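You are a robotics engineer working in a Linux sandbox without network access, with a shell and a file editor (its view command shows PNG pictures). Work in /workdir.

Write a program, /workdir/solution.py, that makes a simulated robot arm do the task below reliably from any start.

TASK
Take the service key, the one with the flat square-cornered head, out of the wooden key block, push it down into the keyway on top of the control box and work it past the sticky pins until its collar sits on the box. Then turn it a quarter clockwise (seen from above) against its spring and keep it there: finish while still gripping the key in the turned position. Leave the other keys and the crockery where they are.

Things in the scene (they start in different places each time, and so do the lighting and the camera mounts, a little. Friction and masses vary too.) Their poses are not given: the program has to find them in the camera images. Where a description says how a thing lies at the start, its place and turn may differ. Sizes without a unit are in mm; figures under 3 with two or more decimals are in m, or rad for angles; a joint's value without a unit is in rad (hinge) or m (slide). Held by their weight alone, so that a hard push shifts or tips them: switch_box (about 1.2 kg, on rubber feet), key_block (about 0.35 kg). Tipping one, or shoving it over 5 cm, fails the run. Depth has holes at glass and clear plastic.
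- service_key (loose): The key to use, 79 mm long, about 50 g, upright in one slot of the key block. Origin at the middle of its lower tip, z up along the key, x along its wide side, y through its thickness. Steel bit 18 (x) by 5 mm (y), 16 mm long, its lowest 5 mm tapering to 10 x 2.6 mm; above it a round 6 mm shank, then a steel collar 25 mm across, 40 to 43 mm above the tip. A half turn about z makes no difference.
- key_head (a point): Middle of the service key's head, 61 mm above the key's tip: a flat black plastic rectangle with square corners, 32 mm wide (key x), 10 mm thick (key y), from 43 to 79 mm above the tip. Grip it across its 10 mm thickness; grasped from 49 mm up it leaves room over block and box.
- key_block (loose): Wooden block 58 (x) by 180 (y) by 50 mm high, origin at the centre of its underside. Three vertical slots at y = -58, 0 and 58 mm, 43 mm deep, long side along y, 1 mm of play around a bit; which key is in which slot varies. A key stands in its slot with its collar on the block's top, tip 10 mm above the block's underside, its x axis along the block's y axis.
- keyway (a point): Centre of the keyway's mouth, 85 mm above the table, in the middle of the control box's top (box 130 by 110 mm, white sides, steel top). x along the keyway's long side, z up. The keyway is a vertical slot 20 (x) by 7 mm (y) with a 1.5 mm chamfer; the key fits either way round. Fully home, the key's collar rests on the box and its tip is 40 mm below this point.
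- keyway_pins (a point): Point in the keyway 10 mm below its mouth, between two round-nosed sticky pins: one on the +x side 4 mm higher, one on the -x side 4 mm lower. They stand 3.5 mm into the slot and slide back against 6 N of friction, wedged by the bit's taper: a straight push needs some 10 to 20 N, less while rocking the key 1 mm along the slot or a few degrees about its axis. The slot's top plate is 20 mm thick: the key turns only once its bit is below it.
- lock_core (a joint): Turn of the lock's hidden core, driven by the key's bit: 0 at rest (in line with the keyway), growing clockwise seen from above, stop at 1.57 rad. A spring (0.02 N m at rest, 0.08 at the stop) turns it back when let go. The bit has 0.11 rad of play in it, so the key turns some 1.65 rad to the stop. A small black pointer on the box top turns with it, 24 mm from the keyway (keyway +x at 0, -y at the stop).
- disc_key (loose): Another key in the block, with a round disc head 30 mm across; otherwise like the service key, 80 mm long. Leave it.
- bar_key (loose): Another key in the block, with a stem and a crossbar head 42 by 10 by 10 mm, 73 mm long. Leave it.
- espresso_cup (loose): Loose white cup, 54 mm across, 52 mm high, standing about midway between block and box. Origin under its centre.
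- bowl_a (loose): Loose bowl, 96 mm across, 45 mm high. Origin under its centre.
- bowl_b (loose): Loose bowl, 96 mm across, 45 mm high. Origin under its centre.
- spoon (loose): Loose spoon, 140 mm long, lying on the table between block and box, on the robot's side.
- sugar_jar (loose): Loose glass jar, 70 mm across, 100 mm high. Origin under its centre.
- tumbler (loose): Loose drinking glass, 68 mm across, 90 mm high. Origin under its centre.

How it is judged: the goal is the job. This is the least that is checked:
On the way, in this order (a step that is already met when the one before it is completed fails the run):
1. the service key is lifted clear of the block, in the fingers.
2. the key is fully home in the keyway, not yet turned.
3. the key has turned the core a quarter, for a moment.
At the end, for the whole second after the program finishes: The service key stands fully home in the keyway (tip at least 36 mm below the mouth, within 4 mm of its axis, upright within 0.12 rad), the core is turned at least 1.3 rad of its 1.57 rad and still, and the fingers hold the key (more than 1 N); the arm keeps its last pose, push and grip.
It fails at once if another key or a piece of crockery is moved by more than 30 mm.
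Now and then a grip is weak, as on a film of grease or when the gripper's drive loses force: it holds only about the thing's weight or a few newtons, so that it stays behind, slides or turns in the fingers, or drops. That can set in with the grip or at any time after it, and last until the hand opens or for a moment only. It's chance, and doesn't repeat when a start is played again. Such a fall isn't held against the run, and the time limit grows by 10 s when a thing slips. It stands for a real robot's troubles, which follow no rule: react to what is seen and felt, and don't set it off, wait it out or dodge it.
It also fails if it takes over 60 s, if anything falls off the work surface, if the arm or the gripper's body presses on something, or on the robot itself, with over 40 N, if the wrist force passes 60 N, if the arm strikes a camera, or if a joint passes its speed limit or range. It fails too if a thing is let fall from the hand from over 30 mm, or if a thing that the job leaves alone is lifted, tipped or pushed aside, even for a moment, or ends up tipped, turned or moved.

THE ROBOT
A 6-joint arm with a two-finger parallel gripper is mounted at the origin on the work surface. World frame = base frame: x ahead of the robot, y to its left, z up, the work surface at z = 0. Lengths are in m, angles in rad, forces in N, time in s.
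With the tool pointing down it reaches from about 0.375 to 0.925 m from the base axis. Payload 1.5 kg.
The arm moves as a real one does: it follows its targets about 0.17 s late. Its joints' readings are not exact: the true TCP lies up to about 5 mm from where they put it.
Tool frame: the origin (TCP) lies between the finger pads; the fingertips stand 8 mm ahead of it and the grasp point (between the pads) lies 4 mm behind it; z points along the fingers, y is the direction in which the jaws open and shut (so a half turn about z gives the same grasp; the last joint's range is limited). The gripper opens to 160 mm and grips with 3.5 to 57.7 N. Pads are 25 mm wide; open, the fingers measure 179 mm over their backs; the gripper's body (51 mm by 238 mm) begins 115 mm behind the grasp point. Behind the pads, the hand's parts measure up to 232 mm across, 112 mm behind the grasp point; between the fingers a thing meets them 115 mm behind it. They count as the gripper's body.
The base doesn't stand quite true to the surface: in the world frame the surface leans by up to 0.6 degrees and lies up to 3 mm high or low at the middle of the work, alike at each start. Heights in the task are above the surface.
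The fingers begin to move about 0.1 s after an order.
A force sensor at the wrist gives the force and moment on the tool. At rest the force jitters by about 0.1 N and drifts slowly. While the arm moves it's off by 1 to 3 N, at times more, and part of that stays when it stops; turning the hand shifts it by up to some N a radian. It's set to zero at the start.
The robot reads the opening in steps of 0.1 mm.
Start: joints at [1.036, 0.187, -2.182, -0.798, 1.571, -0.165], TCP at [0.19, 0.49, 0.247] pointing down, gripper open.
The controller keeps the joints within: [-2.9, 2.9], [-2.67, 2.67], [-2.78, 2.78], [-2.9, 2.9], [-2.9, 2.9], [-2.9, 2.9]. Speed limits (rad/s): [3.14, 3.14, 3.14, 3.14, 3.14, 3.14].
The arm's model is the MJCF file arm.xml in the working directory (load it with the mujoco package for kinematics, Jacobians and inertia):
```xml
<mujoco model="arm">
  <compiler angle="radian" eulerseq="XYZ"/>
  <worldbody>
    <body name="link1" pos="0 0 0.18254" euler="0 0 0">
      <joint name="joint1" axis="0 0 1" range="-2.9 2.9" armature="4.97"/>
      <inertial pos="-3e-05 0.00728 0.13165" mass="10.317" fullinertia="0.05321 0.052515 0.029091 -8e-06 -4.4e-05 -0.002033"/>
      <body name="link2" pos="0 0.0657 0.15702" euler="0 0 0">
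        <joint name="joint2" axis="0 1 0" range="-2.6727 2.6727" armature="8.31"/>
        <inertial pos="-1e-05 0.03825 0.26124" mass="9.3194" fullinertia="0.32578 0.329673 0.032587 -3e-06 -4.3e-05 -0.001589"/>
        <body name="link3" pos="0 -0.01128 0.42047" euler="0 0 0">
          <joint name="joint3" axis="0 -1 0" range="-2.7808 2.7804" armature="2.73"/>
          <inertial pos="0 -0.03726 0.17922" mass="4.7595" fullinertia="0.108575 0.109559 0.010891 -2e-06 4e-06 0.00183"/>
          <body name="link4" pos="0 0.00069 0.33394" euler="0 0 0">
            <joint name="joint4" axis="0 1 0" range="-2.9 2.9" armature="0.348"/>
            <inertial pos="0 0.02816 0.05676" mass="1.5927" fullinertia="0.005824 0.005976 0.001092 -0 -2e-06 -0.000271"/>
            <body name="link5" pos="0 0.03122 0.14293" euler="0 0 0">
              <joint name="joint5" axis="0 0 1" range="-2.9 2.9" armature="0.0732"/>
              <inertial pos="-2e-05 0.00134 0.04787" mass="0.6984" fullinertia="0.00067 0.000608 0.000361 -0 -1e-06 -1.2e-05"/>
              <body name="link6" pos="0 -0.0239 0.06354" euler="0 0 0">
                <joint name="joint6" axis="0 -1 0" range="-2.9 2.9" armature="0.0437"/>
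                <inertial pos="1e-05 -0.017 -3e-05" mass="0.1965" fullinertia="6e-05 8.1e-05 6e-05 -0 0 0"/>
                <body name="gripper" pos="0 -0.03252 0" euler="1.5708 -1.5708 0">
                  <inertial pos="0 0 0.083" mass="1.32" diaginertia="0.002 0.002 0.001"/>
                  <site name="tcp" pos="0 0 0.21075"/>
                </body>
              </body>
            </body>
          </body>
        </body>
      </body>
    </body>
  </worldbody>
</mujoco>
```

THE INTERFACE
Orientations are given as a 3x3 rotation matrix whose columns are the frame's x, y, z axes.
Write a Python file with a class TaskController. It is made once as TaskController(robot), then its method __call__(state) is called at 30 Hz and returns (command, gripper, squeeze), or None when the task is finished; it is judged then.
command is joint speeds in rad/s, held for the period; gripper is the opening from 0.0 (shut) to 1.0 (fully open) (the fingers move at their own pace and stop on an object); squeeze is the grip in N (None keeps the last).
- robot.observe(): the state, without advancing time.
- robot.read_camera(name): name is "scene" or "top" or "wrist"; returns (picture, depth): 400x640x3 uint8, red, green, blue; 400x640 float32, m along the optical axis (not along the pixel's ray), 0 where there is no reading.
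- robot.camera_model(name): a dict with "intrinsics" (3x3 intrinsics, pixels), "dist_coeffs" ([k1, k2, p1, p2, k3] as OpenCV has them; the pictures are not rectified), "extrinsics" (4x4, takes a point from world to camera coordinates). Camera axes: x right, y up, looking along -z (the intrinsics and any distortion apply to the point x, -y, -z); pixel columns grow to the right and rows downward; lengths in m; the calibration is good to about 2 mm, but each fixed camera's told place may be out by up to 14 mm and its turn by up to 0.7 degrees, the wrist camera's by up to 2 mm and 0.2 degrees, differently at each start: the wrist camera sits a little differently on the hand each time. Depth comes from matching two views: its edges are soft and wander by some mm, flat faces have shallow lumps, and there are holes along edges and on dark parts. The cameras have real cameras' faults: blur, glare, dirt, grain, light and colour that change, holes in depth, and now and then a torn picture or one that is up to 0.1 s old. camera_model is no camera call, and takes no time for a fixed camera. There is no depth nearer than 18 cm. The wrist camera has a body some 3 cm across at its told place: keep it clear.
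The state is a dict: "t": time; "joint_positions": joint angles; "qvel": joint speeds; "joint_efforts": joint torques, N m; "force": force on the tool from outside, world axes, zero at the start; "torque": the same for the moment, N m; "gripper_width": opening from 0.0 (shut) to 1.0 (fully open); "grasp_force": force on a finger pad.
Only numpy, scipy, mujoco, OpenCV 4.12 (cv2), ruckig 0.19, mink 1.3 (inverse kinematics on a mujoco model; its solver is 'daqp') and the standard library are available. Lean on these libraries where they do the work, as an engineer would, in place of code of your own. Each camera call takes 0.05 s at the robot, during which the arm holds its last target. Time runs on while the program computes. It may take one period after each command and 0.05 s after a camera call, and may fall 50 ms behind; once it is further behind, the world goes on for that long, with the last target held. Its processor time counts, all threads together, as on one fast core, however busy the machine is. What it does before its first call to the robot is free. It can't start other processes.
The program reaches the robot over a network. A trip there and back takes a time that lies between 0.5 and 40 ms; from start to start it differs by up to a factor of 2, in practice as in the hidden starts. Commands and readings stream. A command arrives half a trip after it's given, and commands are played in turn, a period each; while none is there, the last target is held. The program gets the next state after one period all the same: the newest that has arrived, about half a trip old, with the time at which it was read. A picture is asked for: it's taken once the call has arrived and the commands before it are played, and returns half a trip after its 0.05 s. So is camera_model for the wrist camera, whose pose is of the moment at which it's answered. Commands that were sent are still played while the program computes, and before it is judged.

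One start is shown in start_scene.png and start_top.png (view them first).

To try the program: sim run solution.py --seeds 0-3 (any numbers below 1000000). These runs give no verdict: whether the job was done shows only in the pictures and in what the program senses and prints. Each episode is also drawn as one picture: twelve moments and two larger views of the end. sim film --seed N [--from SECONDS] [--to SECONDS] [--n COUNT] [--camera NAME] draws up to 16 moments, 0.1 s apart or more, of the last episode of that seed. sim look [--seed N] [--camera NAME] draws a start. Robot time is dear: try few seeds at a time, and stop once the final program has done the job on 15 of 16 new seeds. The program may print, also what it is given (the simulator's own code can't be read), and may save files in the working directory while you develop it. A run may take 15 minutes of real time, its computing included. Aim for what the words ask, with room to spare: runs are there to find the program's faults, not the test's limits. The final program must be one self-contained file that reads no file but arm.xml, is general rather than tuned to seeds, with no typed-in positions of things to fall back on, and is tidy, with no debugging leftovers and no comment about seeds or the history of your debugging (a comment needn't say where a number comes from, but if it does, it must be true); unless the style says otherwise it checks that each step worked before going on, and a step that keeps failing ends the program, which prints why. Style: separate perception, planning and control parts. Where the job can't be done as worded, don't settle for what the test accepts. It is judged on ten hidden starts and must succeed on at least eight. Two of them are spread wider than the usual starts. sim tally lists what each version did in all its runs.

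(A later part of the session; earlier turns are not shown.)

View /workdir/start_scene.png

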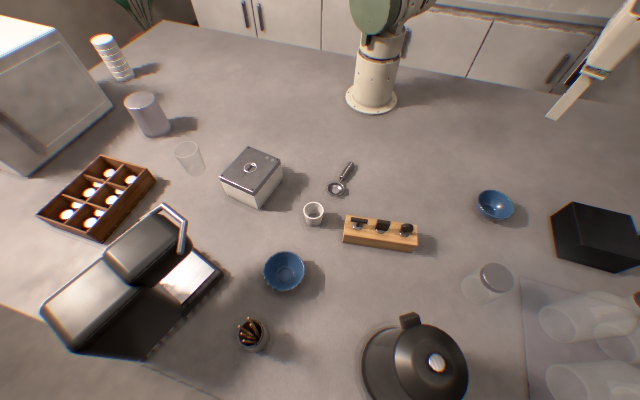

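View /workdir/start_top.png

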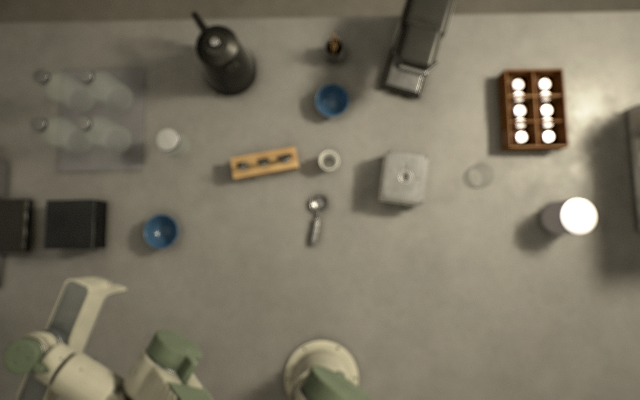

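```bash
cd /workdir; sed -i 's/JOINT_MARGIN = 0.08/JOINT_MARGIN = 0.04/' solution.py; python a18.py | head -2; awk 'length>120{print FILENAME": "FNR}' solution.py; wc -l solution.py; sed -n 1,420p solution.py
```

```bash
cd /workdir; sed -n '421,790p' solution.py
```

```bash
cd /workdir; sed -n '791,$p' solution.py
```

```text
Counter({'legs1': 836, 'ok': 120, 'flip': np.int64(3), 'legs3': 2, 'legs4': 2})
4 [np.float64(-0.014999999999999736), np.float64(-0.014999999999999736), np.float64(1.6200000000000017), np.float64(1.6200000000000017)]
1266 solution.py
"""Take the service key from its block, push it home in the control box and hold it turned.

Perception turns pictures into poses, planning turns poses into joint targets, control moves
the arm and feels for contact, and the task at the end strings them together.  Motions are
generators that yield once per control period.  Units are m, rad, N and s.
"""
import itertools
from collections import deque
from dataclasses import dataclass

import cv2
import mink
import mujoco
import numpy as np
import ruckig
from scipy import ndimage, signal
from scipy.optimize import least_squares
from scipy.spatial.transform import Rotation

PERIOD = 1 / 30

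BOX_SIZE, BOX_HEIGHT = (0.130, 0.110), 0.085
BLOCK_SIZE, BLOCK_HEIGHT = (0.058, 0.180), 0.050
SLOT_PLACES = (-0.058, 0.0, 0.058)
KEY_LENGTH = 0.079
KEY_DEPTH = 0.040            # from a key's tip to the underside of its collar
HEAD_HEIGHT, HEAD_SIZE, HEAD_THICKNESS = 0.061, (0.032, 0.036), 0.010
QUARTER = np.pi / 2
JAW_SPAN = 0.160


class Failure(Exception):
    """A step did not work; the message says why."""


# ---------------------------------------------------------------------------- geometry

def pose(position=(0, 0, 0), rotvec=(0, 0, 0)):
    """4x4 transform from a position and a rotation vector."""
    result = np.eye(4)
    result[:3, :3] = Rotation.from_rotvec(np.array(rotvec, float)).as_matrix()
    result[:3, 3] = position
    return result


def shift(x=0.0, y=0.0, z=0.0):
    return pose((x, y, z))


def spin(angle):
    return pose(rotvec=(0, 0, angle))


def apply(transform, points):
    return np.asarray(points) @ transform[:3, :3].T + transform[:3, 3]


def heading(transform):
    return np.arctan2(transform[1, 0], transform[0, 0])


def moved(transform, offset):
    """The transform displaced along the world's axes."""
    return shift(*offset) @ transform


def rectangle_distance(x, y, size):
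    return np.maximum(np.abs(x) - size[0] / 2, np.abs(y) - size[1] / 2)


def deadband(value, width):
    return np.sign(value) * np.maximum(np.abs(value) - width, 0)


inverse = np.linalg.inv
DOWN = pose(rotvec=(np.pi, 0, 0))    # the tool pointing down a frame's z, x axes alike


# -------------------------------------------------------------------------- perception

def fit_surface(points):
    """Frame on the work surface, z along its normal, from points that mostly lie on it."""
    design = np.c_[points[:, :2], np.ones(len(points))]
    inside = np.abs(points[:, 2]) < 0.03
    for tolerance in (0.015, 0.008, 0.004, 0.003):
        if inside.sum() < 100:
            raise Failure("the work surface is not in the picture")
        plane = np.linalg.lstsq(design[inside], points[inside, 2], rcond=None)[0]
        inside = np.abs(points[:, 2] - design @ plane) < tolerance
    return pose((0, 0, plane[2]), (plane[1], -plane[0], 0))


@dataclass
class Picture:
    """A colour and depth picture with the poses of the camera and, for the wrist's, the tool."""

    colour: np.ndarray
    depth: np.ndarray
    rays: np.ndarray
    model: dict
    camera: np.ndarray
    tool: np.ndarray = None

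    def points(self, frame=np.eye(4), step=1):
        """The measured points in a frame, and the camera's place in it."""
        depth, rays = self.depth[::step, ::step], self.rays[::step, ::step]
        valid = depth > 0
        to_frame = inverse(frame) @ self.camera
        return apply(to_frame, rays[valid] * depth[valid, None]), to_frame[:3, 3]

    def pixels(self, points):
        seen = apply(inverse(self.camera), points) * (1, -1, -1)
        pixels = cv2.projectPoints(seen.reshape(-1, 3), np.zeros(3), np.zeros(3),
                                   self.model["intrinsics"], np.array(self.model["dist_coeffs"]))[0]
        return pixels.reshape(seen.shape[:-1] + (2,)).astype(np.float32)


class Cameras:
    """Takes pictures, and corrects the told place of the wrist camera once that is measured."""

    def __init__(self, robot):
        self.robot = robot
        self.rays = {}
        self.told_mount = self.mount = None     # the wrist camera in the tool's frame

    def learn_mount(self, tool):
        """To be called with the arm at rest."""
        self.told_mount = self.mount = inverse(self.robot.camera_model("wrist")["extrinsics"] @ tool)

    def take(self, name):
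        colour, depth = self.robot.read_camera(name)
        model = self.robot.camera_model(name)
        if name not in self.rays:
            rows, columns = np.indices(depth.shape, dtype=np.float32)
            plane = cv2.undistortPoints(np.dstack([columns, rows]).reshape(-1, 1, 2), model["intrinsics"],
                                        np.array(model["dist_coeffs"])).reshape(*depth.shape, 2)
            self.rays[name] = np.dstack([plane[..., 0], -plane[..., 1], -np.ones_like(depth)])
        picture = Picture(colour, depth, self.rays[name], model, inverse(model["extrinsics"]))
        if name == "wrist":
            picture.tool = picture.camera @ inverse(self.told_mount)
            picture.camera = picture.tool @ self.mount
        return picture

    def calibrate(self, tools, sightings):
        """Correct the mount sideways from one thing seen at two headings; returns the thing's pose."""
        error = np.linalg.solve((tools[1] - tools[0])[:2, :2], (sightings[1] - sightings[0])[:2, 3])
        if np.linalg.norm(error) > 0.006:
            raise Failure("two views of the box disagree")
        self.mount = shift(*-error) @ self.mount
        return moved(sightings[1], -tools[1][:3, :2] @ error)


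class HeightMap:
    """Height above the work surface and colour, on a grid over the arm's reach."""

    CELL, CORNER, SHAPE = 0.004, np.array([0.1, -0.8]), (230, 400)
    GLASS_HEIGHT = 0.095

    def __init__(self, picture):
        points, _ = picture.points()
        cells = self.cells(points)
        inside = np.all((cells >= 0) & (cells < self.SHAPE), axis=1)
        points, cells = points[inside], tuple(cells[inside].T)
        heights = apply(inverse(fit_surface(points[::9])), points)[:, 2]
        grid = np.full(self.SHAPE, -1.0, np.float32)
        np.maximum.at(grid, cells, heights.astype(np.float32))
        colour = np.zeros(self.SHAPE + (3,), np.float32)
        colour[cells] = picture.colour[picture.depth > 0][inside]
        gap, nearest = ndimage.distance_transform_edt(grid < -0.5, return_indices=True)
        self.height = np.where(gap < 3, grid[tuple(nearest)], 0).astype(np.float32)
        self.colour = colour[tuple(nearest)]
        self.blind = ndimage.binary_dilation(gap >= 3, iterations=3)

    def cells(self, points):
        return np.floor((points[..., :2] - self.CORNER) / self.CELL).astype(int)

    def peaks(self, lowest):
        """Points on top of everything taller than a height; holes in the depth count as glasses."""
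        height = np.maximum(self.height, self.blind * self.GLASS_HEIGHT)
        cells = np.argwhere(height > lowest)
        return np.c_[self.CORNER + (cells + 0.5) * self.CELL, height[tuple(cells.T)]]

    def find_slab(self, size, height, likeness):
        """Top face that best matches a free-standing slab, and its score of at most 1."""
        body = ((self.height > height[0]) & (self.height < height[1])) * likeness
        tall = self.height > height[0] - 0.01
        body, tall = (cv2.resize(layer.astype(np.float32), None, fx=0.5, fy=0.5, interpolation=cv2.INTER_AREA)
                      for layer in (body, tall))
        x, y = np.mgrid[-15:16, -15:16] * 2 * self.CELL
        best_score, best = -np.inf, None
        for angle in np.radians(np.arange(-90, 90, 7.5)):
            cos, sin = np.cos(angle), np.sin(angle)
            distance = rectangle_distance(x * cos + y * sin, y * cos - x * sin, size)
            inner, rim = distance < -0.002, (distance > 0.004) & (distance < 0.02)
            score = cv2.filter2D(body, -1, inner / inner.sum()) - cv2.filter2D(tall, -1, rim / rim.sum())
            cell = np.unravel_index(score.argmax(), score.shape)
            if score[cell] > best_score:
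                place = self.CORNER + (np.array(cell) + 0.5) * 2 * self.CELL
                best_score, best = score[cell], shift(*place) @ spin(angle)
        return best, best_score

    def find_box(self):
        """Top face of the control box, which unlike other boxes of its size is not black."""
        brightness = self.colour.mean(axis=2)
        surface = np.median(brightness[np.abs(self.height) < 0.005])
        not_black = np.clip(brightness / (0.75 * surface), 0, 1)
        found, score = self.find_slab(BOX_SIZE, (0.070, 0.098), not_black)
        return found @ shift(z=BOX_HEIGHT), score

    def find_block(self):
        """Top face of the key block."""
        balanced = self.colour / np.median(self.colour[np.abs(self.height) < 0.005], axis=0)
        wooden = np.where(balanced[..., 0] > 1.15 * balanced[..., 2], 1.0, 0.6)
        found, score = self.find_slab(BLOCK_SIZE, (0.035, 0.092), wooden)
        return found @ shift(z=BLOCK_HEIGHT), score


def fit_top_face(picture, guess, size, height):
    """Frame at the middle of a slab's top face, from its outline in a depth picture from above."""
    surface = fit_surface(picture.points(step=5)[0])
    rough = inverse(surface) @ guess
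    frame = surface @ shift(*rough[:2, 3], height) @ spin(heading(rough))
    points, eye = picture.points(frame)
    on_top = (np.abs(points[:, 2]) < 0.005) & (rectangle_distance(*points[:, :2].T, size) < 0)
    if on_top.sum() < 1000:
        raise Failure("no top face where one was expected")
    level = np.median(points[on_top, 2])
    points = points[points[:, 2] < level + 0.004]
    crossing = eye[:2] + (points[:, :2] - eye[:2]) * ((eye[2] - level) / (eye[2] - points[:, 2]))[:, None]
    solid = np.clip((points[:, 2] - level) / 0.02 + 1.2, 0, 1)

    def distance(guess, places):
        local = (places - guess[:2]) @ spin(guess[2])[:2, :2]
        return rectangle_distance(*local.T, size) - guess[3]

    def misfit(guess, chosen, softness):
        return 0.5 - 0.5 * np.tanh(distance(guess, crossing[chosen]) / softness) - solid[chosen]

    fit = np.zeros(4)     # x, y, heading and growth of the outline
    for band, softness, step in ((0.035, 0.006, 17), (0.012, 0.002, 5), (0.004, 0.0008, 1)):
        chosen = np.flatnonzero(np.abs(distance(fit, crossing)) < band)[::step]
        if len(chosen) < 100:
            raise Failure("the outline is hidden")
        result = least_squares(misfit, fit, args=(chosen, softness), x_scale=(1, 1, 20, 1), max_nfev=10)
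        fit = result.x
    if abs(fit[3]) > 0.003 or np.mean(np.abs(result.fun)) > 0.2:
        raise Failure("the outline does not match")
    return frame @ shift(fit[0], fit[1], level) @ spin(fit[2])


class KeyShapes:
    """Depth pictures that the three keys would give, each standing on the block's top."""

    HEADS = {
        "service": '<geom type="box" size=".016 .005 .018" pos="0 0 .061"/>',
        "disc": '<geom type="cylinder" size=".015 .005" pos="0 0 .065" zaxis="0 1 0"/>'
                '<geom type="cylinder" size=".004 .005" pos="0 0 .048"/>',
        "bar": '<geom type="box" size=".021 .005 .005" pos="0 0 .068"/>'
               '<geom type="cylinder" size=".004 .010" pos="0 0 .053"/>',
    }

    def __init__(self):
        self.scenes = {}
        for name, head in self.HEADS.items():
            model = mujoco.MjModel.from_xml_string(
                f'<mujoco><worldbody>{head}<geom type="cylinder" size=".0125 .0015" pos="0 0 .0415"/>'
                '<geom type="box" size=".2 .2 .01" pos="0 0 .03"/></worldbody></mujoco>')
            data = mujoco.MjData(model)
            mujoco.mj_forward(model, data)
            self.scenes[name] = model, data

    def heights(self, name, eye, directions):
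        """Height above the key's tip at which each ray meets the key or the block."""
        count = len(directions)
        hit, reach = np.zeros(count, np.int32), np.zeros(count)
        mujoco.mj_multiRay(*self.scenes[name], eye, directions.ravel(), None, 1, -1, hit, reach, None, count, 2.0)
        return eye[2] + reach * directions[:, 2]

    def misfits(self, picture, key):
        """For each shape, how far its heights differ from those seen around a key's frame."""
        corners = list(itertools.product((-0.025, 0.025), (-0.009, 0.009), (0.043, 0.083)))
        outline = picture.pixels(apply(key, corners))
        low, high = np.floor(outline.min(axis=0)).astype(int), np.ceil(outline.max(axis=0)).astype(int)
        margin = 5
        if np.any(low < margin) or np.any(high + margin > picture.depth.shape[::-1]):
            return dict.fromkeys(self.HEADS, 0.0)
        window = np.s_[low[1]:high[1], low[0]:high[0]]
        wide = np.s_[low[1] - margin:high[1] + margin, low[0] - margin:high[0] + margin]
        camera = inverse(key) @ picture.camera
        rays = picture.rays @ camera[:3, :3].T.astype(np.float32)
        seen = np.maximum(camera[2, 3] + rays[wide][..., 2] * picture.depth[wide], KEY_DEPTH)
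        valid = (picture.depth[wide] > 0) & (seen < 0.09)
        directions = rays[window].reshape(-1, 3).astype(float)
        directions /= np.linalg.norm(directions, axis=1, keepdims=True)
        valid, seen = valid.astype(np.float32), seen.astype(np.float32)
        misfits = {}
        for name in self.HEADS:
            expected = self.heights(name, camera[:3, 3].copy(), directions).reshape(high[::-1] - low[::-1])
            expected = cv2.GaussianBlur(expected.astype(np.float32), (0, 0), 1.5)
            ones = np.ones_like(expected)
            squares = sum(cv2.matchTemplate(image, kernel, cv2.TM_CCORR) for image, kernel in
                          ((valid * seen ** 2, ones), (-2 * valid * seen, expected), (valid, expected ** 2)))
            misfits[name] = np.min(squares / np.maximum(cv2.matchTemplate(valid, ones, cv2.TM_CCORR), 1))
        return misfits

    def find_service_key(self, pictures, keys):
        """Index of the frame that holds the service key, and the runner-up's misfit over the best."""
        misfits = [[self.misfits(picture, key) for picture in pictures] for key in keys]
        costs = [min(sum(view[name] for views, name in zip(misfits, order) for view in views)
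                     for order in itertools.permutations(self.HEADS) if order[slot] == "service")
                 for slot in range(len(keys))]
        best, second = np.argsort(costs)[:2]
        return best, costs[second] / max(costs[best], 1e-9)


def keys_in(block):
    """Frames of the keys that stand in a block, given the frame of its top face."""
    return [block @ shift(0, y, -KEY_DEPTH) @ spin(np.pi / 2) for y in SLOT_PLACES]


def fit_head(picture, guess, floor):
    """Pose of the key that is between the fingers, from the top and edge of its head.

    The pads leave it free to slide and turn in their plane only, so those three are fitted,
    staying with the guess in whatever the picture does not show.  Points up to the top face
    `floor` are left out.  Returns None if no head is there.
    """
    head = guess @ shift(z=HEAD_HEIGHT)
    points, eye = picture.points(head)
    points = points[np.all(np.abs(points) < (0.04, 0.003, 0.055), axis=1)]
    points = points[apply(inverse(floor) @ head, points)[:, 2] > 0.005][:, ::2]
    if len(points) < 40:
        return None

    def distances(slides, tilt, places):
        cos, sin = np.cos(tilt), np.sin(tilt)
        x, z = np.moveaxis(places - slides[..., None, :], -1, 0)
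        return np.stack([x * cos - z * sin, x * sin + z * cos])

    def gaps(slides, tilt, places):
        """Distance of each place from the nearest face of the head that the camera can see."""
        x, z = distances(slides, tilt, places)
        edge = np.sign(distances(slides, tilt, eye[None, ::2])[0]) * HEAD_SIZE[0] / 2
        return np.minimum(np.hypot(x - edge, deadband(z, HEAD_SIZE[1] / 2)),
                          np.hypot(deadband(x, HEAD_SIZE[0] / 2), z - HEAD_SIZE[1] / 2))

    sample = points[::max(1, len(points) // 80)]
    slides = np.mgrid[-0.012:0.0121:0.002, -0.032:0.0181:0.002].reshape(2, -1).T
    tilts = np.arange(-0.6, 0.61, 0.1)
    costs = np.array([np.minimum(gaps(slides, tilt, sample) / 0.003, 1).mean(axis=1) + 0.05 * abs(tilt)
                      + 2 * np.linalg.norm(slides, axis=1) for tilt in tilts])
    tilt, slide = np.unravel_index(costs.argmin(), costs.shape)
    rough = np.r_[slides[slide], tilts[tilt]]

    def misfit(change):
        fit = rough + change
        return np.r_[gaps(fit[:2], fit[2], points), fit * (0.3, 0.3, 0.01)]

    fit = rough + least_squares(misfit, np.zeros(3), loss="cauchy", f_scale=0.0007,
                                x_scale=(0.002, 0.002, 0.1), max_nfev=15).x
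    if np.sum(gaps(fit[:2], fit[2], points) < 0.0015) < max(40, 0.4 * len(points)):
        return None
    return head @ pose((fit[0], 0, fit[1]), (0, fit[2], 0)) @ shift(z=-HEAD_HEIGHT)


def standing_key(picture, mouth):
    """Frame of a key that stands in a slot, given the frame of the slot's mouth; None if it is empty."""
    points, _ = picture.points(mouth)
    head = points[np.all(np.abs(points - (0, 0, 0.056)) < (0.026, 0.012, 0.026), axis=1)]
    if len(head) < 100:
        return None
    return mouth @ shift(z=max(np.percentile(head[:, 2], 75) - KEY_LENGTH, -KEY_DEPTH))


class FallenKey:
    """Finds the service key where it lies on a level face, on its collar and its head or its tip."""

    CELL, HALF = 0.0015, 46
    PITCHES = (np.arctan2(0.0075, 0.036), -np.arctan2(0.010, 0.035))

    def __init__(self):
        x, y, z = np.mgrid[-0.016:0.0161:0.0005, -0.0125:0.0126:0.0005, 0:0.0791:0.0005]
        radius = np.hypot(x, y)
        solid = (((z < 0.016) & (np.abs(x) < np.minimum(0.005 + 0.8 * z, 0.009)) & (np.abs(y) < 0.0026))
                 | (radius < 0.0031) | ((np.abs(z - 0.0415) < 0.0016) & (radius < 0.0126))
                 | ((z > 0.043) & (np.abs(y) < 0.0051)))
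        solid = np.c_[x[solid], y[solid], z[solid]]
        self.rests = []     # the key's pose over the spot under its head, and the heights it then shows
        for pitch in self.PITCHES:
            key = pose(rotvec=(0, pitch + QUARTER, 0)) @ spin(QUARTER) @ shift(z=-HEAD_HEIGHT)
            key = moved(key, (0, 0, -apply(key, solid)[:, 2].min()))
            points = apply(key, solid)
            relief = np.zeros((2 * self.HALF + 1,) * 2, np.float32)
            cells = np.round(points[:, :2] / self.CELL).astype(int) + self.HALF
            np.maximum.at(relief, tuple(cells.T), points[:, 2].astype(np.float32))
            self.rests.append((key, cv2.GaussianBlur(relief, (0, 0), 1.0)))

    def relief_at(self, relief, places):
        return ndimage.map_coordinates(relief, np.moveaxis(places, -1, 0) / self.CELL + self.HALF, order=1)

    def find(self, picture, floor, reach):
        """The frame on the floor under the head, x away from the tip, and the key's pose; or None."""
        points, _ = picture.points(floor)
        points = points[(np.abs(points[:, :2]).max(axis=1) < reach) & (np.abs(points[:, 2]) < 0.032)]
        coarse = 2 * self.CELL
        size = round(2 * reach / coarse)
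        cells = ((points[:, :2] + reach) / coarse).astype(int) @ (size, 1)
        counts, sums = (np.bincount(cells, weights, size * size).reshape(size, size).astype(np.float32)
                        for weights in (None, points[:, 2]))
        seen, heights = (counts > 0).astype(np.float32), sums / np.maximum(counts, 1)
        grid = np.moveaxis(np.mgrid[-24:25, -24:25], 0, -1) * coarse
        best_cost, best = np.inf, None
        for (key, relief), angle in itertools.product(self.rests, np.radians(np.arange(0, 360, 12))):
            shape = self.relief_at(relief, grid @ spin(angle)[:2, :2])
            near = ndimage.binary_dilation(shape > 0.001, iterations=2).astype(np.float32)
            gain = cv2.filter2D(heights, -1, 2 * shape, borderType=cv2.BORDER_CONSTANT) \
                - cv2.filter2D(heights ** 2, -1, near, borderType=cv2.BORDER_CONSTANT) \
                - cv2.filter2D(seen, -1, shape ** 2, borderType=cv2.BORDER_CONSTANT) * 0.5
            cost = 0.5 - gain / np.sum(shape ** 2)
            cell = np.unravel_index(cost.argmin(), cost.shape)
```

```text
            if cost[cell] < best_cost:
                best_cost, best = cost[cell], (key, relief, (np.array(cell) + 0.5) * coarse - reach, angle)
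        if best_cost > 0.25:
            return None
        key, relief, place, angle = best
        spot = shift(*place) @ spin(angle)
        points = apply(inverse(spot), points)
        points = points[rectangle_distance(points[:, 0] + 0.021, points[:, 1], (0.092, 0.046)) < 0]

        def misfit(fit):
            return self.relief_at(relief, (points[:, :2] - fit[:2]) @ spin(fit[2])[:2, :2]) - points[:, 2]

        result = least_squares(misfit, np.zeros(3), loss="soft_l1", f_scale=0.001,
                               x_scale=(0.002, 0.002, 0.05), max_nfev=20)
        if np.mean(np.abs(result.fun)) > 0.004:
            return None
        spot = floor @ spot @ shift(*result.x[:2]) @ spin(result.x[2])
        return spot, spot @ key


def things_around(picture, spot):
    """Points on everything that stands near a fallen key, but for the key itself."""
    points, _ = picture.points(spot, step=3)
    beside = rectangle_distance(points[:, 0] + 0.021, points[:, 1], (0.090, 0.042)) > 0
    return apply(spot, points[beside & (points[:, 2] > 0.005) & (points[:, 2] < 0.11)])


def pointer_angle(picture, box):
    """The core's turn, read from the pointer on the box's top; None if it is not plainly seen."""
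    angles = np.arange(-0.3, 1.95, 0.015)
    radii = np.linspace(0.022, 0.026, 5)[:, None]
    places = np.dstack([radii * np.cos(angles), -radii * np.sin(angles), np.full((5, len(angles)), 0.001)])
    pixels = picture.pixels(apply(box, places))
    brightness = cv2.remap(picture.colour, pixels, None, cv2.INTER_LINEAR).mean(axis=(0, 2))
    depth = cv2.remap(picture.depth, pixels, None, cv2.INTER_NEAREST)
    expected = -apply(inverse(picture.camera) @ box, places)[..., 2]
    in_view = np.mean(np.abs(depth - expected) < 0.004, axis=0) > 0.5
    brightness = ndimage.uniform_filter1d(brightness, 5)
    beside = np.minimum(np.roll(brightness, 12), np.roll(brightness, -12))
    contrast = (1 - brightness / np.maximum(beside, 1)) * (np.roll(in_view, 12) & np.roll(in_view, -12))
    marks = signal.find_peaks(contrast[12:-12], height=0.2)[0]
    return angles[12 + marks[-1]] if len(marks) else None


# ---------------------------------------------------------------------------- planning

class Kinematics:
    JOINT_MARGIN = 0.04

    def __init__(self):
        self.model = mujoco.MjModel.from_xml_path("arm.xml")
        self.data = mujoco.MjData(self.model)
        self.configuration = mink.Configuration(self.model)
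        self.task = mink.FrameTask("tcp", "site", position_cost=1.0, orientation_cost=0.3, lm_damping=0.01)

    def tool(self, joints):
        self.data.qpos[:] = joints
        mujoco.mj_kinematics(self.model, self.data)
        result = np.eye(4)
        result[:3, :3], result[:3, 3] = self.data.site_xmat[0].reshape(3, 3), self.data.site_xpos[0]
        return result

    def wrist_height(self, joints):
        """Height of the lowest of the wrist's three joints."""
        self.tool(joints)
        return self.data.xanchor[3:, 2].min()

    def solve(self, tool, seed):
        """Joints near the seed that put the tool at a pose."""
        self.configuration.update(seed)
        self.task.set_target(mink.SE3.from_matrix(tool))
        for _ in range(30):
            step = mink.solve_ik(self.configuration, [self.task], 1.0, "daqp", damping=1e-8)
            self.configuration.integrate_inplace(step / max(1.0, np.abs(step).max() / 0.5), 1.0)
            if np.abs(self.task.compute_error(self.configuration)).max() < 2e-5:
                joints = self.configuration.q.copy()
                if np.all(np.abs(joints) < self.model.jnt_range[:, 1] - self.JOINT_MARGIN):
                    return joints
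                break
        raise Failure("a pose is out of the arm's reach")

    def solve_afresh(self, tool):
        """Joints for a pose with the elbow up and the wrist above the hand."""
        azimuth = np.arctan2(tool[1, 3], tool[0, 3])
        twist = np.arctan2(tool[1, 0] + tool[0, 1], tool[0, 0] - tool[1, 1])
        wrist = np.clip(np.angle(np.exp(1j * (azimuth - twist))), -2.7, 2.7)
        joints = self.solve(tool, np.array([azimuth, 0.4, -1.9, -0.84, QUARTER, wrist]))
        if joints[2] > 0 or not 0.2 < joints[4] < np.pi - 0.2:
            raise Failure("a pose is out of the arm's reach")
        return joints


def grasp(height=0.060, pitch=0.0):
    """The tool's pose in the key's frame, with the grasp point at a height above the tip."""
    return pose((0, 0, height), (0, pitch, 0)) @ DOWN @ shift(z=0.004)


def edge_grasp(lean, flip):
    """The tool's pose over the spot under a fallen key's head, leaning away from the tip, just off the floor."""
    return pose((0.002, 0, 0.002), (0, lean, 0)) @ spin(np.pi) @ DOWN @ shift(0.0125, 0, -0.008) @ spin(flip)


def slip_between(hold, other):
    """How far the key's head has slid and turned from one hold to another."""
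    change = shift(z=-HEAD_HEIGHT) @ hold @ inverse(other) @ shift(z=HEAD_HEIGHT)
    return np.linalg.norm(change[:3, 3]), Rotation.from_matrix(change[:3, :3]).magnitude()


class Planner:
    """Chooses poses and routes that the arm can reach and that keep the hand off things."""

    MARGIN = 0.015
    LOWEST_WRIST = 0.17        # keeps the wrist's links above the crockery
    CARRY_HEIGHT = 0.125       # of the key's tip over the surface
    FULL_TURN = 1.74           # hand's turn that is sure to bring the core to its stop
    GRASPS = [(0.060, 0.0), (0.070, 0.0), (0.066, 0.3), (0.066, -0.3), (0.070, 0.55), (0.070, -0.55)]

    def __init__(self, kinematics, mount):
        self.kinematics = kinematics
        self.camera_place = mount[:3, 3]
        self.body = [((0, 0, -0.166), (0.026, 0.119, 0.05)), ((0, 0, -0.26), (0.05, 0.05, 0.05)),
                     (self.camera_place, (0.018, 0.018, 0.018))]
        self.obstacles = np.zeros((0, 3))

    def set_obstacles(self, peaks, tool):
        """Take a height map's peaks as obstacles, less the arm itself, which has its tool at a pose."""
        reach = tool[:2, 3]
        along = np.clip(peaks[:, :2] @ reach / (reach @ reach), 0, 1.15)
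        self.obstacles = peaks[np.linalg.norm(peaks[:, :2] - along[:, None] * reach, axis=1) > 0.19]

    def add_close_view(self, peaks, spot):
        """Replace the rough obstacles right around a spot with ones seen from near by."""
        far = np.linalg.norm(self.obstacles[:, :2] - spot[:2, 3], axis=1) > 0.06
        self.obstacles = np.r_[self.obstacles[far], peaks]

    def parts(self, opening, hold=None):
        """Middles and half sizes, in the tool's frame, of boxes around the hand and a key in it."""
        fingers = ((-0.005, (0.0135, 0.005, 0.013)), (-0.04, (0.016, 0.005, 0.022)), (-0.089, (0.02, 0.005, 0.027)))
        parts = self.body + [((0, side * (opening / 2 + 0.005), z), half) for side in (-1, 1) for z, half in fingers]
        if hold is not None:
            parts += [(apply(inverse(hold), (0, 0, z)), (0.013, 0.013, 0.013)) for z in (0.012, 0.036)]
        return parts

    def clearance(self, tool, parts):
        """Room between the parts and the obstacles, each of which is solid down to the surface."""
        least, to_tool = 0.1, inverse(tool)
        for middle, half in parts:
            centre = apply(tool, middle)
            extent = np.abs(tool[:3, :3]) @ half + least
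            points = self.obstacles[np.all(np.abs(self.obstacles[:, :2] - centre[:2]) < extent[:2], axis=1)]
            points[:, 2] = np.minimum(points[:, 2], centre[2])
            outside = np.abs(apply(to_tool, points) - middle) - half
            least = np.min(outside.max(axis=1), initial=least)
        return least

    def reachable(self, tool):
        if min(np.linalg.norm(apply(tool, (0, 0, z))[:2]) for z in (0, -0.24)) < 0.35:
            return False
        try:
            return self.kinematics.wrist_height(self.kinematics.solve_afresh(tool)) > self.LOWEST_WRIST
        except Failure:
            return False

    def choose(self, options, parts, purpose, enough=MARGIN):
        """The first of (result, tool poses) that is reachable with room to spare, else the roomiest."""
        best, most = None, 0.0
        for result, tools in options:
            room = min(self.clearance(tool, parts) for tool in tools)
            if room > most and all(self.reachable(tool) for tool in tools):
                best, most = result, room
                if room >= enough:
                    break
        if best is None:
            raise Failure(f"the hand has no room to {purpose}")
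        return best

    def lookout(self, target, heights):
        """Tool pose that looks down a frame's z axis with its origin mid-picture, either way round."""
        x, y, _ = self.camera_place
        tools = [target @ spin(turn) @ shift(0.055 - x, y, height) @ DOWN
                 for height in heights for turn in self.ways_round(target)]
        return self.choose(((tool, [tool]) for tool in tools), self.parts(JAW_SPAN), "look")

    def ways_round(self, frame):
        """A frame's two half turns, the one that asks less of the last joint first."""
        azimuth = np.arctan2(frame[1, 3], frame[0, 3])
        return (0, np.pi) if np.cos(heading(frame) - azimuth - 0.4) > 0 else (np.pi, 0)

    def box_lookouts(self, box):
        """Two tool poses at one place, a quarter turn apart, both with the camera over the box."""
        options = []
        for share, height, first in itertools.product((1, 0.5, 0), (0.075, 0.12), (QUARTER, -QUARTER)):
            hands = [spin(first) @ DOWN, DOWN]
            x, y, _ = -share * np.mean([apply(hand, self.camera_place) for hand in hands], axis=0)
            options.append([box @ shift(x, y, height) @ hand for hand in hands])
        return self.choose(((tools, tools) for tools in options), self.parts(JAW_SPAN), "look at the box")

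    def side_lookouts(self, block):
        """Tool poses from which the heads of the keys show their broad sides."""
        outward = 1 if np.linalg.norm(block[:2, 3]) < 0.6 else -1
        for lean in outward * np.array([0.55, -0.55, 0.35, -0.35]):
            try:
                yield self.lookout(block @ pose((0, 0, 0.02), (0, lean, 0)) @ spin(QUARTER), (0.11, 0.15))
            except Failure:
                continue

    def turning(self, box, hold):
        home = box @ shift(z=-KEY_DEPTH)
        return [home @ spin(-angle) @ hold for angle in np.linspace(0, self.FULL_TURN, 7)]

    def plan_grasp(self, key, box):
        """The frames of key and keyway, each either way round, and a grasp that suits taking and turning."""
        options = (((taken, keyway, hold), [taken @ hold] + self.turning(keyway, hold))
                   for hold in (grasp(*choice) for choice in self.GRASPS) for keyway in (box, box @ spin(np.pi))
                   for taken in (key @ spin(turn) for turn in self.ways_round(key)))
        return self.choose(options, self.body, "take and turn the key")

    def plan_pickup(self, spot, key, box, opening):
        """How to get a fallen key into a grasp from which it can be stood in the keyway.

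        Returns the key's frame and the tool's pose in it for each grasp.  If the hand cannot lean
        far enough where the key lies, that is followed by the same for a clear place to lay it first.
        """
        parts, lying = self.parts(opening), inverse(spot) @ key
        seatable = []
        for lean, flip, turn in itertools.product((0.85, 0.7, 0.55), (0, np.pi), (0, np.pi)):
            hold = inverse(lying @ spin(turn)) @ edge_grasp(lean, flip)
            seating = [box @ shift(z=z) @ hold for z in (self.CARRY_HEIGHT - BOX_HEIGHT, -KEY_DEPTH)]
            if self.clearance(seating[1], self.body) > 0.01 and all(map(self.reachable, seating)):
                seatable.append((spin(turn), hold, flip))
        try:
            return self.choose((([(key @ turn, hold)], [key @ turn @ hold]) for turn, hold, _ in seatable),
                               parts, "pick up the fallen key", enough=0.004)
        except Failure:
            pass
        flips = sorted({flip for *_, flip in seatable})
        firsts = [(inverse(lying) @ edge_grasp(lean, flip), flip)
                  for lean in (0.3, 0.1, -0.15, -0.4) for flip in flips]
        first, first_flip = self.choose(((choice, [key @ choice[0]]) for choice in firsts),
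                                        parts, "pick up the fallen key", enough=0.004)
        floor = spot if spot[2, 3] < BOX_HEIGHT / 2 else box @ shift(z=-BOX_HEIGHT)
        places = [floor @ shift(*apply(inverse(floor) @ spin(azimuth), (radius, 0, 0))[:2])
                  for radius in (0.43, 0.49, 0.55) for azimuth in np.linspace(-0.6, 0.6, 9)]
        places.sort(key=lambda place: 0.1 * np.linalg.norm(place[:2, 3] - spot[:2, 3])
                    - self.clearance(place, [((0, 0, 0), (0, 0, 0))]))
        laid = [place @ spin(angle) @ lying for place in places[:8]
                for angle in np.radians([0, 45, -45, 90, -90, 135, -135, 180])]
        options = (([(key, first), (there, first), (there @ turn, hold)], [there @ first, there @ turn @ hold])
                   for there in laid for turn, hold, flip in seatable if flip == first_flip)
        return self.choose(options, parts, "lay the fallen key in a better place")

    def route(self, joints, goal, parts):
        """Joint waypoints to a tool pose, going over whatever is in the way."""
        start, end = self.kinematics.tool(joints), self.kinematics.solve_afresh(goal)
        needed = min(self.MARGIN, self.clearance(start, parts), self.clearance(goal, parts)) - 0.003
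        lowest = min(start[2, 3], goal[2, 3], 0.11) - 0.015

        def is_clear(between):
            tool = self.kinematics.tool(between)
            return (tool[2, 3] > lowest and self.clearance(tool, parts) >= needed
                    and self.kinematics.wrist_height(between) > self.LOWEST_WRIST - 0.01)

        for rise, level in itertools.product((0, 0.03, 0.07, 0.12), (False, True)):
            try:
                over = [self.kinematics.solve(moved(tool, (0, 0, rise)), seed)
                        for tool, seed in ((start, joints), (goal, end))]
                if level:     # a swing of the joints can sag, so lift its middle to the height of its ends
                    seed = np.mean(over, axis=0)
                    middle = self.kinematics.tool(seed)
                    middle[2, 3] = max(start[2, 3], goal[2, 3]) + rise + 0.02
                    over.insert(1, self.kinematics.solve(middle, seed))
            except Failure:
                continue
            if all(is_clear(between) for leg in itertools.pairwise(over) for between in np.linspace(*leg, 12)[1:]):
                return over + [end] if rise else over[1:]
        raise Failure("no clear route")


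def timed(start, goal, speed, acceleration):
    """Jerk-limited samples, one per period, of a straight move between two rests."""
    count = len(start)
    request, trajectory = ruckig.InputParameter(count), ruckig.Trajectory(count)
    request.current_position, request.target_position = list(start), list(goal)
    request.max_velocity, request.max_acceleration = list(speed), list(acceleration)
    request.max_jerk = [6 * limit for limit in acceleration]
    request.synchronization = ruckig.Synchronization.Phase
    ruckig.Ruckig(count).calculate(request, trajectory)
    steps = np.arange(1, int(trajectory.duration / PERIOD) + 2)
    return [np.array(trajectory.at_time(min(step * PERIOD, trajectory.duration))[0]) for step in steps]


# ----------------------------------------------------------------------------- control

class Arm:
    """Holds the joint targets and the gripper's order, and offers motions that change them."""

    JOINT_SPEED = np.array([1.3, 1.3, 1.3, 1.6, 1.6, 2.2])
    JOINT_ACCELERATION = np.array([2.5, 2.5, 2.5, 4.0, 4.0, 6.0])
    SQUEEZE = 45.0
    SENSOR_IN_TOOL = (0, 0, -0.21)
    FORCE_LIMIT = 42.0

    def __init__(self, kinematics):
        self.kinematics = kinematics
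        self.state = self.tool = self.target = self.sent = None
        self.opening = JAW_SPAN
        self.wrenches = deque(maxlen=5)
        self.zero = np.zeros((2, 3))
        self.trims = 0

    def sense(self, state):
        self.state = state
        self.tool = self.kinematics.tool(state["joint_positions"])
        self.wrenches.append(np.array([state["force"], state["torque"]]))
        if self.target is None:
            self.target = self.sent = np.array(state["joint_positions"])
        if np.linalg.norm(state["force"]) > self.FORCE_LIMIT:
            raise Failure("the wrist force is too high")

    def command(self):
        speeds = (self.target - self.sent) / PERIOD
        speeds /= max(1.0, np.abs(speeds).max() / 2.6)
        self.sent = self.sent + speeds * PERIOD
        return speeds, self.opening / JAW_SPAN, self.SQUEEZE

    @property
    def time(self):
        return self.state["t"]

    @property
    def aim(self):
        return self.kinematics.tool(self.target)

    @property
    def width(self):
        return self.state["gripper_width"] * JAW_SPAN

    @property
    def empty(self):
        return self.width < HEAD_THICKNESS / 2

    def holds(self, thickness):
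        """Whether the fingers press firmly on something of a thickness."""
        return abs(self.width - thickness) < 0.0015 and self.state["grasp_force"] > 0.5 * self.SQUEEZE

    def tare(self):
        self.zero = np.mean(self.wrenches, axis=0)

    def contact(self, frame):
        """Force on the tool at a frame's origin and moment about its z, along its axes, since the tare.

        The sideways force comes from the moments, which drift far less as the hand turns.
        """
        force, moment = (self.wrenches[-1] - self.zero) @ frame[:3, :3]
        lever = -apply(inverse(frame) @ self.tool, self.SENSOR_IN_TOOL)
        force[0] = (moment[1] + lever[0] * force[2]) / lever[2]
        force[1] = (lever[1] * force[2] - moment[0]) / lever[2]
        return force, moment[2] - np.cross(lever, force)[2]

    def reach(self, tool):
        self.target = self.kinematics.solve(tool, self.target)

    def wait(self, duration):
        for _ in range(round(duration / PERIOD)):
            yield

    def settle(self):
        yield from self.wait(0.23)
        for _ in range(20):
            if np.abs(self.state["qvel"]).max() < 0.012:
```

```text
                break
            yield

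    def trim(self):
        """Speeds only move the arm's own targets, so learn where those lie from its readings at rest."""
        self.trims += 1
        self.target = self.sent = self.sent + (self.state["joint_positions"] - self.sent) / self.trims

    def swing(self, joints):
        for target in timed(self.target, joints, self.JOINT_SPEED, self.JOINT_ACCELERATION):
            self.target = target
            yield

    def line(self, goal, speed=0.2):
        start = self.aim
        travel = goal[:3, 3] - start[:3, 3]
        turn = Rotation.from_matrix(goal[:3, :3] @ start[:3, :3].T).as_rotvec()
        length = max(np.linalg.norm(travel), 0.2 * np.linalg.norm(turn), 1e-6)
        for (distance,) in timed([0.0], [length], [speed], [0.7]):
            share = distance / length
            tool = pose(start[:3, 3] + share * travel, share * turn)
            tool[:3, :3] = tool[:3, :3] @ start[:3, :3]
            self.reach(tool)
            yield

    def place(self, goal, speed=0.1):
        """Move in a line that should be free, then take out what the joints' friction leaves of the way."""
        self.tare()
        for _ in self.line(goal, speed):
            if np.linalg.norm(self.wrenches[-1][0] - self.zero[0]) > 15:
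                raise Failure("the hand has met something on its way to the key")
            yield
        yield from self.settle()
        error = goal[:3, 3] - self.tool[:3, 3]
        if 0.0008 < np.linalg.norm(error) < 0.005:
            yield from self.line(moved(goal, error))
            yield from self.settle()

    def jaws(self, opening):
        """Order an opening and wait until the fingers stand still."""
        self.opening = opening
        yield from self.wait(0.25)
        widths = deque(maxlen=4)
        for _ in range(75):
            widths.append(self.width)
            if len(widths) == 4 and np.ptp(widths) < 0.00015:
                break
            yield


class Keyway:
    """Motions of the held key in the keyway, yielding to the forces that it meets."""

    SIDEWAYS_GIVE = 0.0007     # m/s per N
    HOLD_DOWN = 4.0

    def __init__(self, arm, box):
        self.arm, self.box = arm, box

    def tip(self, hold):
        return (inverse(self.box) @ self.arm.tool @ inverse(hold))[:3, 3]

    def give(self, force):
        return PERIOD * np.clip(self.SIDEWAYS_GIVE * deadband(force[:2], 0.7), -0.004, 0.004)

    def push(self, hold):
        """Push the key down, rocking it on the pins, until it stops or the hand has gone far enough."""
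        arm = self.arm
        aim = inverse(self.box) @ arm.aim @ inverse(hold)
        depths = deque(maxlen=24)
        rocking = 0.0
        for step in range(round(9 / PERIOD)):
            depth = -self.tip(hold)[2]
            depths.append(depth)
            force, _ = arm.contact(self.box @ shift(z=-min(depth, 0.015)))
            on_pins = 0.003 < depth < 0.035
            speed, limit = (0.013, 28.0) if on_pins else (0.007, 14.0)
            stalled = len(depths) == depths.maxlen and np.ptp(depths) < 0.0004
            stopped = force[2] > 9 and (depth > 0.036 or depth < 0.002)
            if stalled or stopped or depth > 0.056 or arm.empty:
                break
            rocking += 0.15 * (0.04 * (on_pins and force[2] > 7) - rocking)
            aim[:2, 3] += self.give(force)
            aim[2, 3] -= PERIOD * speed * np.clip(1 - force[2] / limit, -1, 1)
            arm.reach(self.box @ aim @ spin(rocking * np.sin(10 * step * PERIOD)) @ hold)
            yield
        arm.reach(self.box @ aim @ hold)
        yield from self.ease(hold)

    def ease(self, hold, duration=0.45):
        """Let the forces die down to a light push."""
        for _ in range(round(duration / PERIOD)):
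            self.step(hold, 0.0)
            yield

    def step(self, hold, turn):
        """One period of turning clockwise while keeping the collar down; returns the resisting moment."""
        force, moment = self.arm.contact(self.box)
        rise = PERIOD * np.clip(0.0003 * (force[2] - self.HOLD_DOWN), -0.001, 0.004)
        aim = shift(*self.give(force), rise) @ inverse(self.box) @ self.arm.aim @ inverse(hold)
        if self.angle(hold) < 0.4:     # the round shank is free along the slot, so bring it to the middle
            aim[0, 3] -= PERIOD * np.clip(1.5 * self.tip(hold)[0], -0.005, 0.005)
        aim[:3, :3] = spin(-turn)[:3, :3] @ aim[:3, :3]
        self.arm.reach(self.box @ aim @ hold)
        return moment

    def angle(self, hold):
        return -heading(inverse(self.box) @ self.arm.aim @ inverse(hold))

    def turn(self, hold, full_turn):
        """Turn to the stop; returns False if the key is blocked or the grip gives way before it."""
        speed, moments = 0.0, deque(maxlen=14)
        while (angle := self.angle(hold)) < full_turn:
            speed = min(speed + 3 * PERIOD, np.clip(3 * (1.66 - angle), 0.2, 0.9))
            moments.append(self.step(hold, speed * PERIOD))
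            if not self.arm.holds(HEAD_THICKNESS):
                return False
            if moments[-1] - min(moments) > 0.3:
                return angle > 1.6
            yield
        return True

    def turn_back(self, hold):
        speed = 0.0
        while (angle := self.angle(hold)) > 0.005:
            speed = min(speed + 3 * PERIOD, np.clip(5 * angle, 0.1, 1.1))
            self.step(hold, -speed * PERIOD)
            yield
        yield from self.arm.settle()


# -------------------------------------------------------------------------------- task

class Dropped(Exception):
    """The key has left the fingers."""


class TaskController:
    GRIP_OPENING, PICKUP_OPENING = 0.036, 0.041
    HOME_TOLERANCE = 0.0035
    TRIES = 4

    def __init__(self, robot):
        self.kinematics = Kinematics()
        self.shapes = KeyShapes()
        self.fallen_key = FallenKey()
        self.cameras = Cameras(robot)
        self.arm = Arm(self.kinematics)
        self.planner = self.keyway = None
        self.box = self.block = None     # frames of their top faces
        self.slot = None                 # index of the service key's slot
        self.planned = None              # the tool's pose in the key's frame, as planned for the turn
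        self.hold = None                 # the same, as the key is held now
        self.last_held = None            # where the tool was when the key was last felt
        self.steps = self.run()

    def __call__(self, state):
        try:
            self.arm.sense(state)
            if self.arm.opening == 0 and not self.arm.empty:
                self.last_held = self.arm.tool[:3, 3]
            next(self.steps)
        except StopIteration:
            return None
        except Failure as failure:
            self.say(f"giving up: {failure}")
            return None
        return self.arm.command()

    def say(self, message):
        print(f"{self.arm.time:5.1f} s  {message}")

    def run(self):
        yield from self.survey()
        fetch = self.take()
        for _ in range(self.TRIES):
            try:
                yield from fetch
                yield from self.insert()
                yield from self.turn()
                return
            except Dropped:
                self.say("the key has left the fingers")
                fetch = self.recover()
        raise Failure("the key keeps slipping out of the fingers")

    def go(self, tool, hold=None):
        parts = self.planner.parts(max(self.arm.width, self.arm.opening), hold)
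        for joints in self.planner.route(self.arm.target, tool, parts):
            yield from self.arm.swing(joints)
        yield from self.arm.settle()
        self.arm.trim()

    # Looking

    def measure_top(self, guess, size, height):
        """A slab's top face from two wrist pictures that agree, and the later of the pictures."""
        fits, reason = [], "its pictures disagree"
        for attempt in range(5):
            picture = self.cameras.take("wrist")
            try:
                start = fits[-1] if fits else guess @ spin(QUARTER * (attempt == 2))
                fit = fit_top_face(picture, start, size, height)
            except Failure as failure:
                reason = str(failure)
                continue
            for earlier in fits:
                change = inverse(earlier) @ fit
                if np.linalg.norm(change[:3, 3]) < 0.0015 and abs(heading(change)) < 0.025:
                    mean = earlier @ shift(*change[:3, 3] / 2) @ spin(heading(change) / 2)
                    return mean @ spin(np.pi * (mean[0, 0] < 0)), picture
            fits.append(fit)
        raise Failure(reason)

    def survey(self):
        """Find the box and the block with a fixed camera, then measure them with the wrist's."""
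        start = self.arm.tool
        self.cameras.learn_mount(start)
        self.planner = Planner(self.kinematics, self.cameras.mount)
        pictures = {camera: self.cameras.take(camera) for camera in ("top", "scene")}
        maps = {"top": HeightMap(pictures["top"])}
        self.planner.set_obstacles(maps["top"].peaks(0.009), start)
        for name, find, inspect in (("control box", HeightMap.find_box, self.inspect_box),
                                    ("key block", HeightMap.find_block, self.inspect_block)):
            for camera, picture in pictures.items():
                if camera not in maps:
                    maps[camera] = HeightMap(picture)
                guess, score = find(maps[camera])
                try:
                    if score < 0.45:
                        raise Failure("nothing looks like it")
                    found = yield from inspect(guess)
                except Failure as failure:
                    self.say(f"{name}, by the {camera} camera: {failure}")
                    continue
                if camera == "top" and find is HeightMap.find_box:
                    self.planner.obstacles[:, :2] += (found - guess)[:2, 3]
                self.say(f"{name} at {np.round(found[:2, 3], 3)}, heading {heading(found):.2f}")
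                break
            else:
                raise Failure(f"the {name} was not found")

    def inspect_box(self, box):
        tools, sightings = [], []
        for view in range(2):
            yield from self.go(self.planner.box_lookouts(box)[view])
            box, picture = self.measure_top(box, BOX_SIZE, BOX_HEIGHT)
            tools.append(picture.tool)
            sightings.append(box)
        self.box = self.cameras.calibrate(tools, sightings)
        return self.box

    def inspect_block(self, block):
        pictures = []
        for lookout in self.planner.side_lookouts(block):
            yield from self.go(lookout)
            pictures.append(self.cameras.take("wrist"))
            pictures.append((yield from self.look_at_block(block)))
            block = self.block
            self.slot, margin = self.shapes.find_service_key(pictures, keys_in(block))
            if margin > 1.35:
                self.say(f"service key in slot {self.slot + 1}, fitting {margin:.1f} times as well as elsewhere")
                return block
        raise Failure("the keys cannot be told apart")

    def look_at_block(self, block):
        yield from self.go(self.planner.lookout(block @ spin(QUARTER), (0.11, 0.15)))
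        self.block, picture = self.measure_top(block, BLOCK_SIZE, BLOCK_HEIGHT)
        return picture

    def check_hold(self, floor):
        """Look at the held key and follow it if it has slipped; returns whether it had."""
        if self.arm.empty:
            raise Dropped
        if self.held_crosswise():
            return False
        for _ in range(3):
            picture = self.cameras.take("wrist")
            key = fit_head(picture, picture.tool @ inverse(self.hold), floor)
            if key is None:
                continue
            hold = inverse(key) @ picture.tool
            slid, turned = slip_between(self.hold, hold)
            if slid < 0.0035 and turned < 0.09:
                return False
            self.say(f"the key has slid {1000 * slid:.0f} mm and turned {turned:.2f} rad in the fingers")
            self.hold = hold
            return True
        self.say("the key's head is not plainly seen")
        return False

    def held_crosswise(self):
        return abs(self.hold[0, 1]) > 0.5

    def depth(self):
        return -self.keyway.tip(self.hold)[2]

    def is_turned(self):
        self.check_hold(self.box)
        for _ in range(2):
            core = pointer_angle(self.cameras.take("wrist"), self.box)
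            if core is not None and core > 1.45:
                break
        yield from self.arm.wait(0.1)
        pointer = "not in sight" if core is None else f"at {core:.2f} rad"
        self.say(f"key turned {self.keyway.angle(self.hold):.2f} rad, {1000 * self.depth():.1f} mm deep, "
                 f"gripped with {self.arm.state['grasp_force']:.0f} N; pointer {pointer}")
        return (self.arm.holds(HEAD_THICKNESS) and self.depth() > KEY_DEPTH - self.HOME_TOLERANCE
                and (core is None or core > 1.45))

    # Handling

    def grip(self, key, hold, opening=GRIP_OPENING, thickness=HEAD_THICKNESS, speed=0.1):
        """Bring the open fingers around the key and close them firmly."""
        for _ in range(self.TRIES):
            if abs(self.arm.width - opening) > 0.003:
                yield from self.arm.jaws(opening)
            yield from self.arm.place(key @ hold, speed)
            self.arm.tare()
            yield from self.arm.jaws(0.0)
            if self.arm.empty:
                raise Dropped
            if self.arm.holds(thickness):
                self.hold = hold
                return
            self.say(f"poor grip: {1000 * self.arm.width:.1f} mm, {self.arm.state['grasp_force']:.0f} N")
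        raise Failure("the fingers get no firm grip on the key")

    def withdraw(self):
        """Let go of the key, if it is held, and take the fingers up out of its way."""
        yield from self.arm.jaws(self.arm.width + self.GRIP_OPENING - HEAD_THICKNESS)
        yield from self.arm.line(moved(self.arm.aim, (0, 0, 0.045)))

    def take(self):
        """Draw the key out of the block, first a little way to see that it follows the hand."""
        arm = self.arm
        key, self.box, self.planned = self.planner.plan_grasp(keys_in(self.block)[self.slot], self.box)
        self.keyway = Keyway(arm, self.box)
        arm.opening = self.GRIP_OPENING
        yield from self.go(key @ shift(z=0.055) @ self.planned)
        for _ in range(self.TRIES):
            yield from self.grip(key, self.planned)
            yield from arm.line(key @ shift(z=0.018) @ self.planned)
            yield from arm.wait(0.25)
            if not self.check_hold(self.block) and arm.holds(HEAD_THICKNESS):
                break
            self.say("the key is not held firmly: setting it down to grip it again")
            yield from arm.line(key @ shift(z=0.003) @ self.hold)
        else:
            raise Failure("the key does not come out of the block")
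        yield from arm.line(key @ shift(z=self.planner.CARRY_HEIGHT - 0.01) @ self.planned, 0.25)
        if arm.empty:
            raise Dropped
        self.say("key taken")

    def insert(self):
        """Bring the held key to the keyway, unless it is in already, and push it home."""
        arm = self.arm
        if np.linalg.norm(self.keyway.tip(self.hold)) > 0.045:
            above = self.box @ shift(z=self.planner.CARRY_HEIGHT - BOX_HEIGHT)
            yield from self.go(above @ self.hold, self.hold)
        self.check_hold(self.box)
        for offset in ((0, 0), (0, 0), (0, 0.003), (0, -0.003), (0.005, 0), (-0.005, 0)):
            if self.depth() < 0.004:
                yield from arm.line(self.box @ shift(*offset, 0.004) @ self.hold, 0.08)
                yield from arm.settle()
                arm.tare()
            elif not self.held_crosswise() and not arm.holds(HEAD_THICKNESS):
                yield from self.regrip()
            yield from self.keyway.push(self.hold)
            self.check_hold(self.box)
            if self.depth() > KEY_DEPTH - self.HOME_TOLERANCE:
                self.say(f"key home, {1000 * self.depth():.1f} mm deep by the hand's reckoning")
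                return
            self.say(f"the key has stopped {1000 * self.depth():.0f} mm deep")
        raise Failure("the key does not go home")

    def regrip(self):
        """Let go of the key in the keyway, see how high it stands and grip it as planned."""
        self.say("gripping the key afresh")
        height = -min(self.depth(), KEY_DEPTH)
        yield from self.withdraw()
        self.arm.opening = self.GRIP_OPENING
        yield from self.go(self.box @ shift(z=height + 0.055) @ self.planned)
        for _ in range(3):
            key = standing_key(self.cameras.take("wrist"), self.box)
            if key is not None:
                yield from self.grip(key, self.planned)
                return
        raise Dropped

    def turn(self):
        """Turn the key to its stop, gripping it afresh first if it has slipped."""
        slid, turned = slip_between(self.planned, self.hold)
        sound = (self.arm.holds(HEAD_THICKNESS) and slid < 0.004 and turned < 0.1
                 and self.depth() < KEY_DEPTH + self.HOME_TOLERANCE)
        for attempt in range(3):
            if attempt > 0:
                yield from self.keyway.turn_back(self.hold)
            if attempt > 0 or not sound:
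                yield from self.regrip()
                yield from self.insert()
            if (yield from self.keyway.turn(self.hold, self.planner.FULL_TURN)):
                yield from self.keyway.ease(self.hold, 0.3)
                yield from self.arm.settle()
                if (yield from self.is_turned()):
                    return
            self.say(f"the turn has failed at {self.keyway.angle(self.hold):.2f} rad")
        raise Failure("the key cannot be seen to stay turned")

    def recover(self):
        """Look for the key, nearest where it was last held first, and take hold of it again."""
        yield from self.withdraw()
        self.arm.opening = JAW_SPAN
        slot = keys_in(self.block)[self.slot] @ shift(z=KEY_DEPTH)
        places = [self.box[:2, 3], slot[:2, 3], (self.box + slot)[:2, 3] / 2]
        places.sort(key=lambda place: np.linalg.norm(place - self.last_held[:2]))
        for place in places:
            picture = yield from self.look_down_at(place)
            if standing_key(picture, slot) is not None:
                self.say("the key stands in the block")
                yield from self.look_at_block(self.block)
                return (yield from self.take())
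            key = standing_key(picture, self.box)
            if key is not None:
                self.say("the key stands in the keyway")
                self.arm.opening = self.GRIP_OPENING
                yield from self.go(key @ shift(z=0.055) @ self.planned)
                return (yield from self.grip(key, self.planned))
            for middle, level, reach in ((place, 0, 0.24), (self.box[:2, 3], BOX_HEIGHT, 0.09)):
                found = self.find_fallen(picture, middle, level, reach)
                if found is not None:
                    return (yield from self.pick_up(found[0][:2, 3], level))
        raise Failure("the fallen key is nowhere to be seen lying free")

    def look_down_at(self, place):
        target = shift(*place, BLOCK_HEIGHT) @ spin(np.arctan2(place[1], place[0]))
        yield from self.go(self.planner.lookout(target, (0.13, 0.17, 0.22)))
        return self.cameras.take("wrist")

    def find_fallen(self, picture, place, level, reach):
        floor = fit_surface(picture.points(step=5)[0]) @ shift(*place, level)
        return self.fallen_key.find(picture, floor, reach)

    def pick_up(self, place, level):
        """Look at a fallen key from straight above and lift it by the edges of its head."""
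        self.say(f"the key lies at {np.round(place, 3)}")
        picture = yield from self.look_down_at(place)
        found = self.find_fallen(picture, place, level, 0.09)
        if found is None:
            raise Failure("the fallen key cannot be made out")
        spot, key = found
        self.planner.add_close_view(things_around(picture, spot), spot)
        (key, hold), *relay = self.planner.plan_pickup(spot, key, self.box, self.PICKUP_OPENING)
        self.arm.opening = self.PICKUP_OPENING
        yield from self.go(moved(key @ hold, (0, 0, 0.13 - level)))
        yield from self.arm.line(moved(key @ hold, (0, 0, 0.012)), 0.25)
        yield from self.lift_fallen(key, hold, 0.13 - level)
        if relay:
            self.say("laying the key in a clear place")
            (laid, _), (key, leaning) = relay
            yield from self.go(moved(laid @ hold, (0, 0, 0.13)), hold)
            if self.arm.empty:
                raise Dropped
            yield from self.arm.line(moved(laid @ hold, (0, 0, 0.002)), 0.25)
            yield from self.arm.wait(0.1)
            yield from self.arm.jaws(self.PICKUP_OPENING)
            yield from self.arm.line(moved(key @ leaning, (0, 0, 0.01)))
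            yield from self.lift_fallen(key, leaning, 0.15)
        self.say("key picked up")

    def lift_fallen(self, key, hold, height):
        yield from self.grip(key, hold, self.PICKUP_OPENING, HEAD_SIZE[0], speed=0.03)
        yield from self.arm.line(moved(key @ hold, (0, 0, height)), 0.25)
        if self.arm.empty:
            raise Dropped
```

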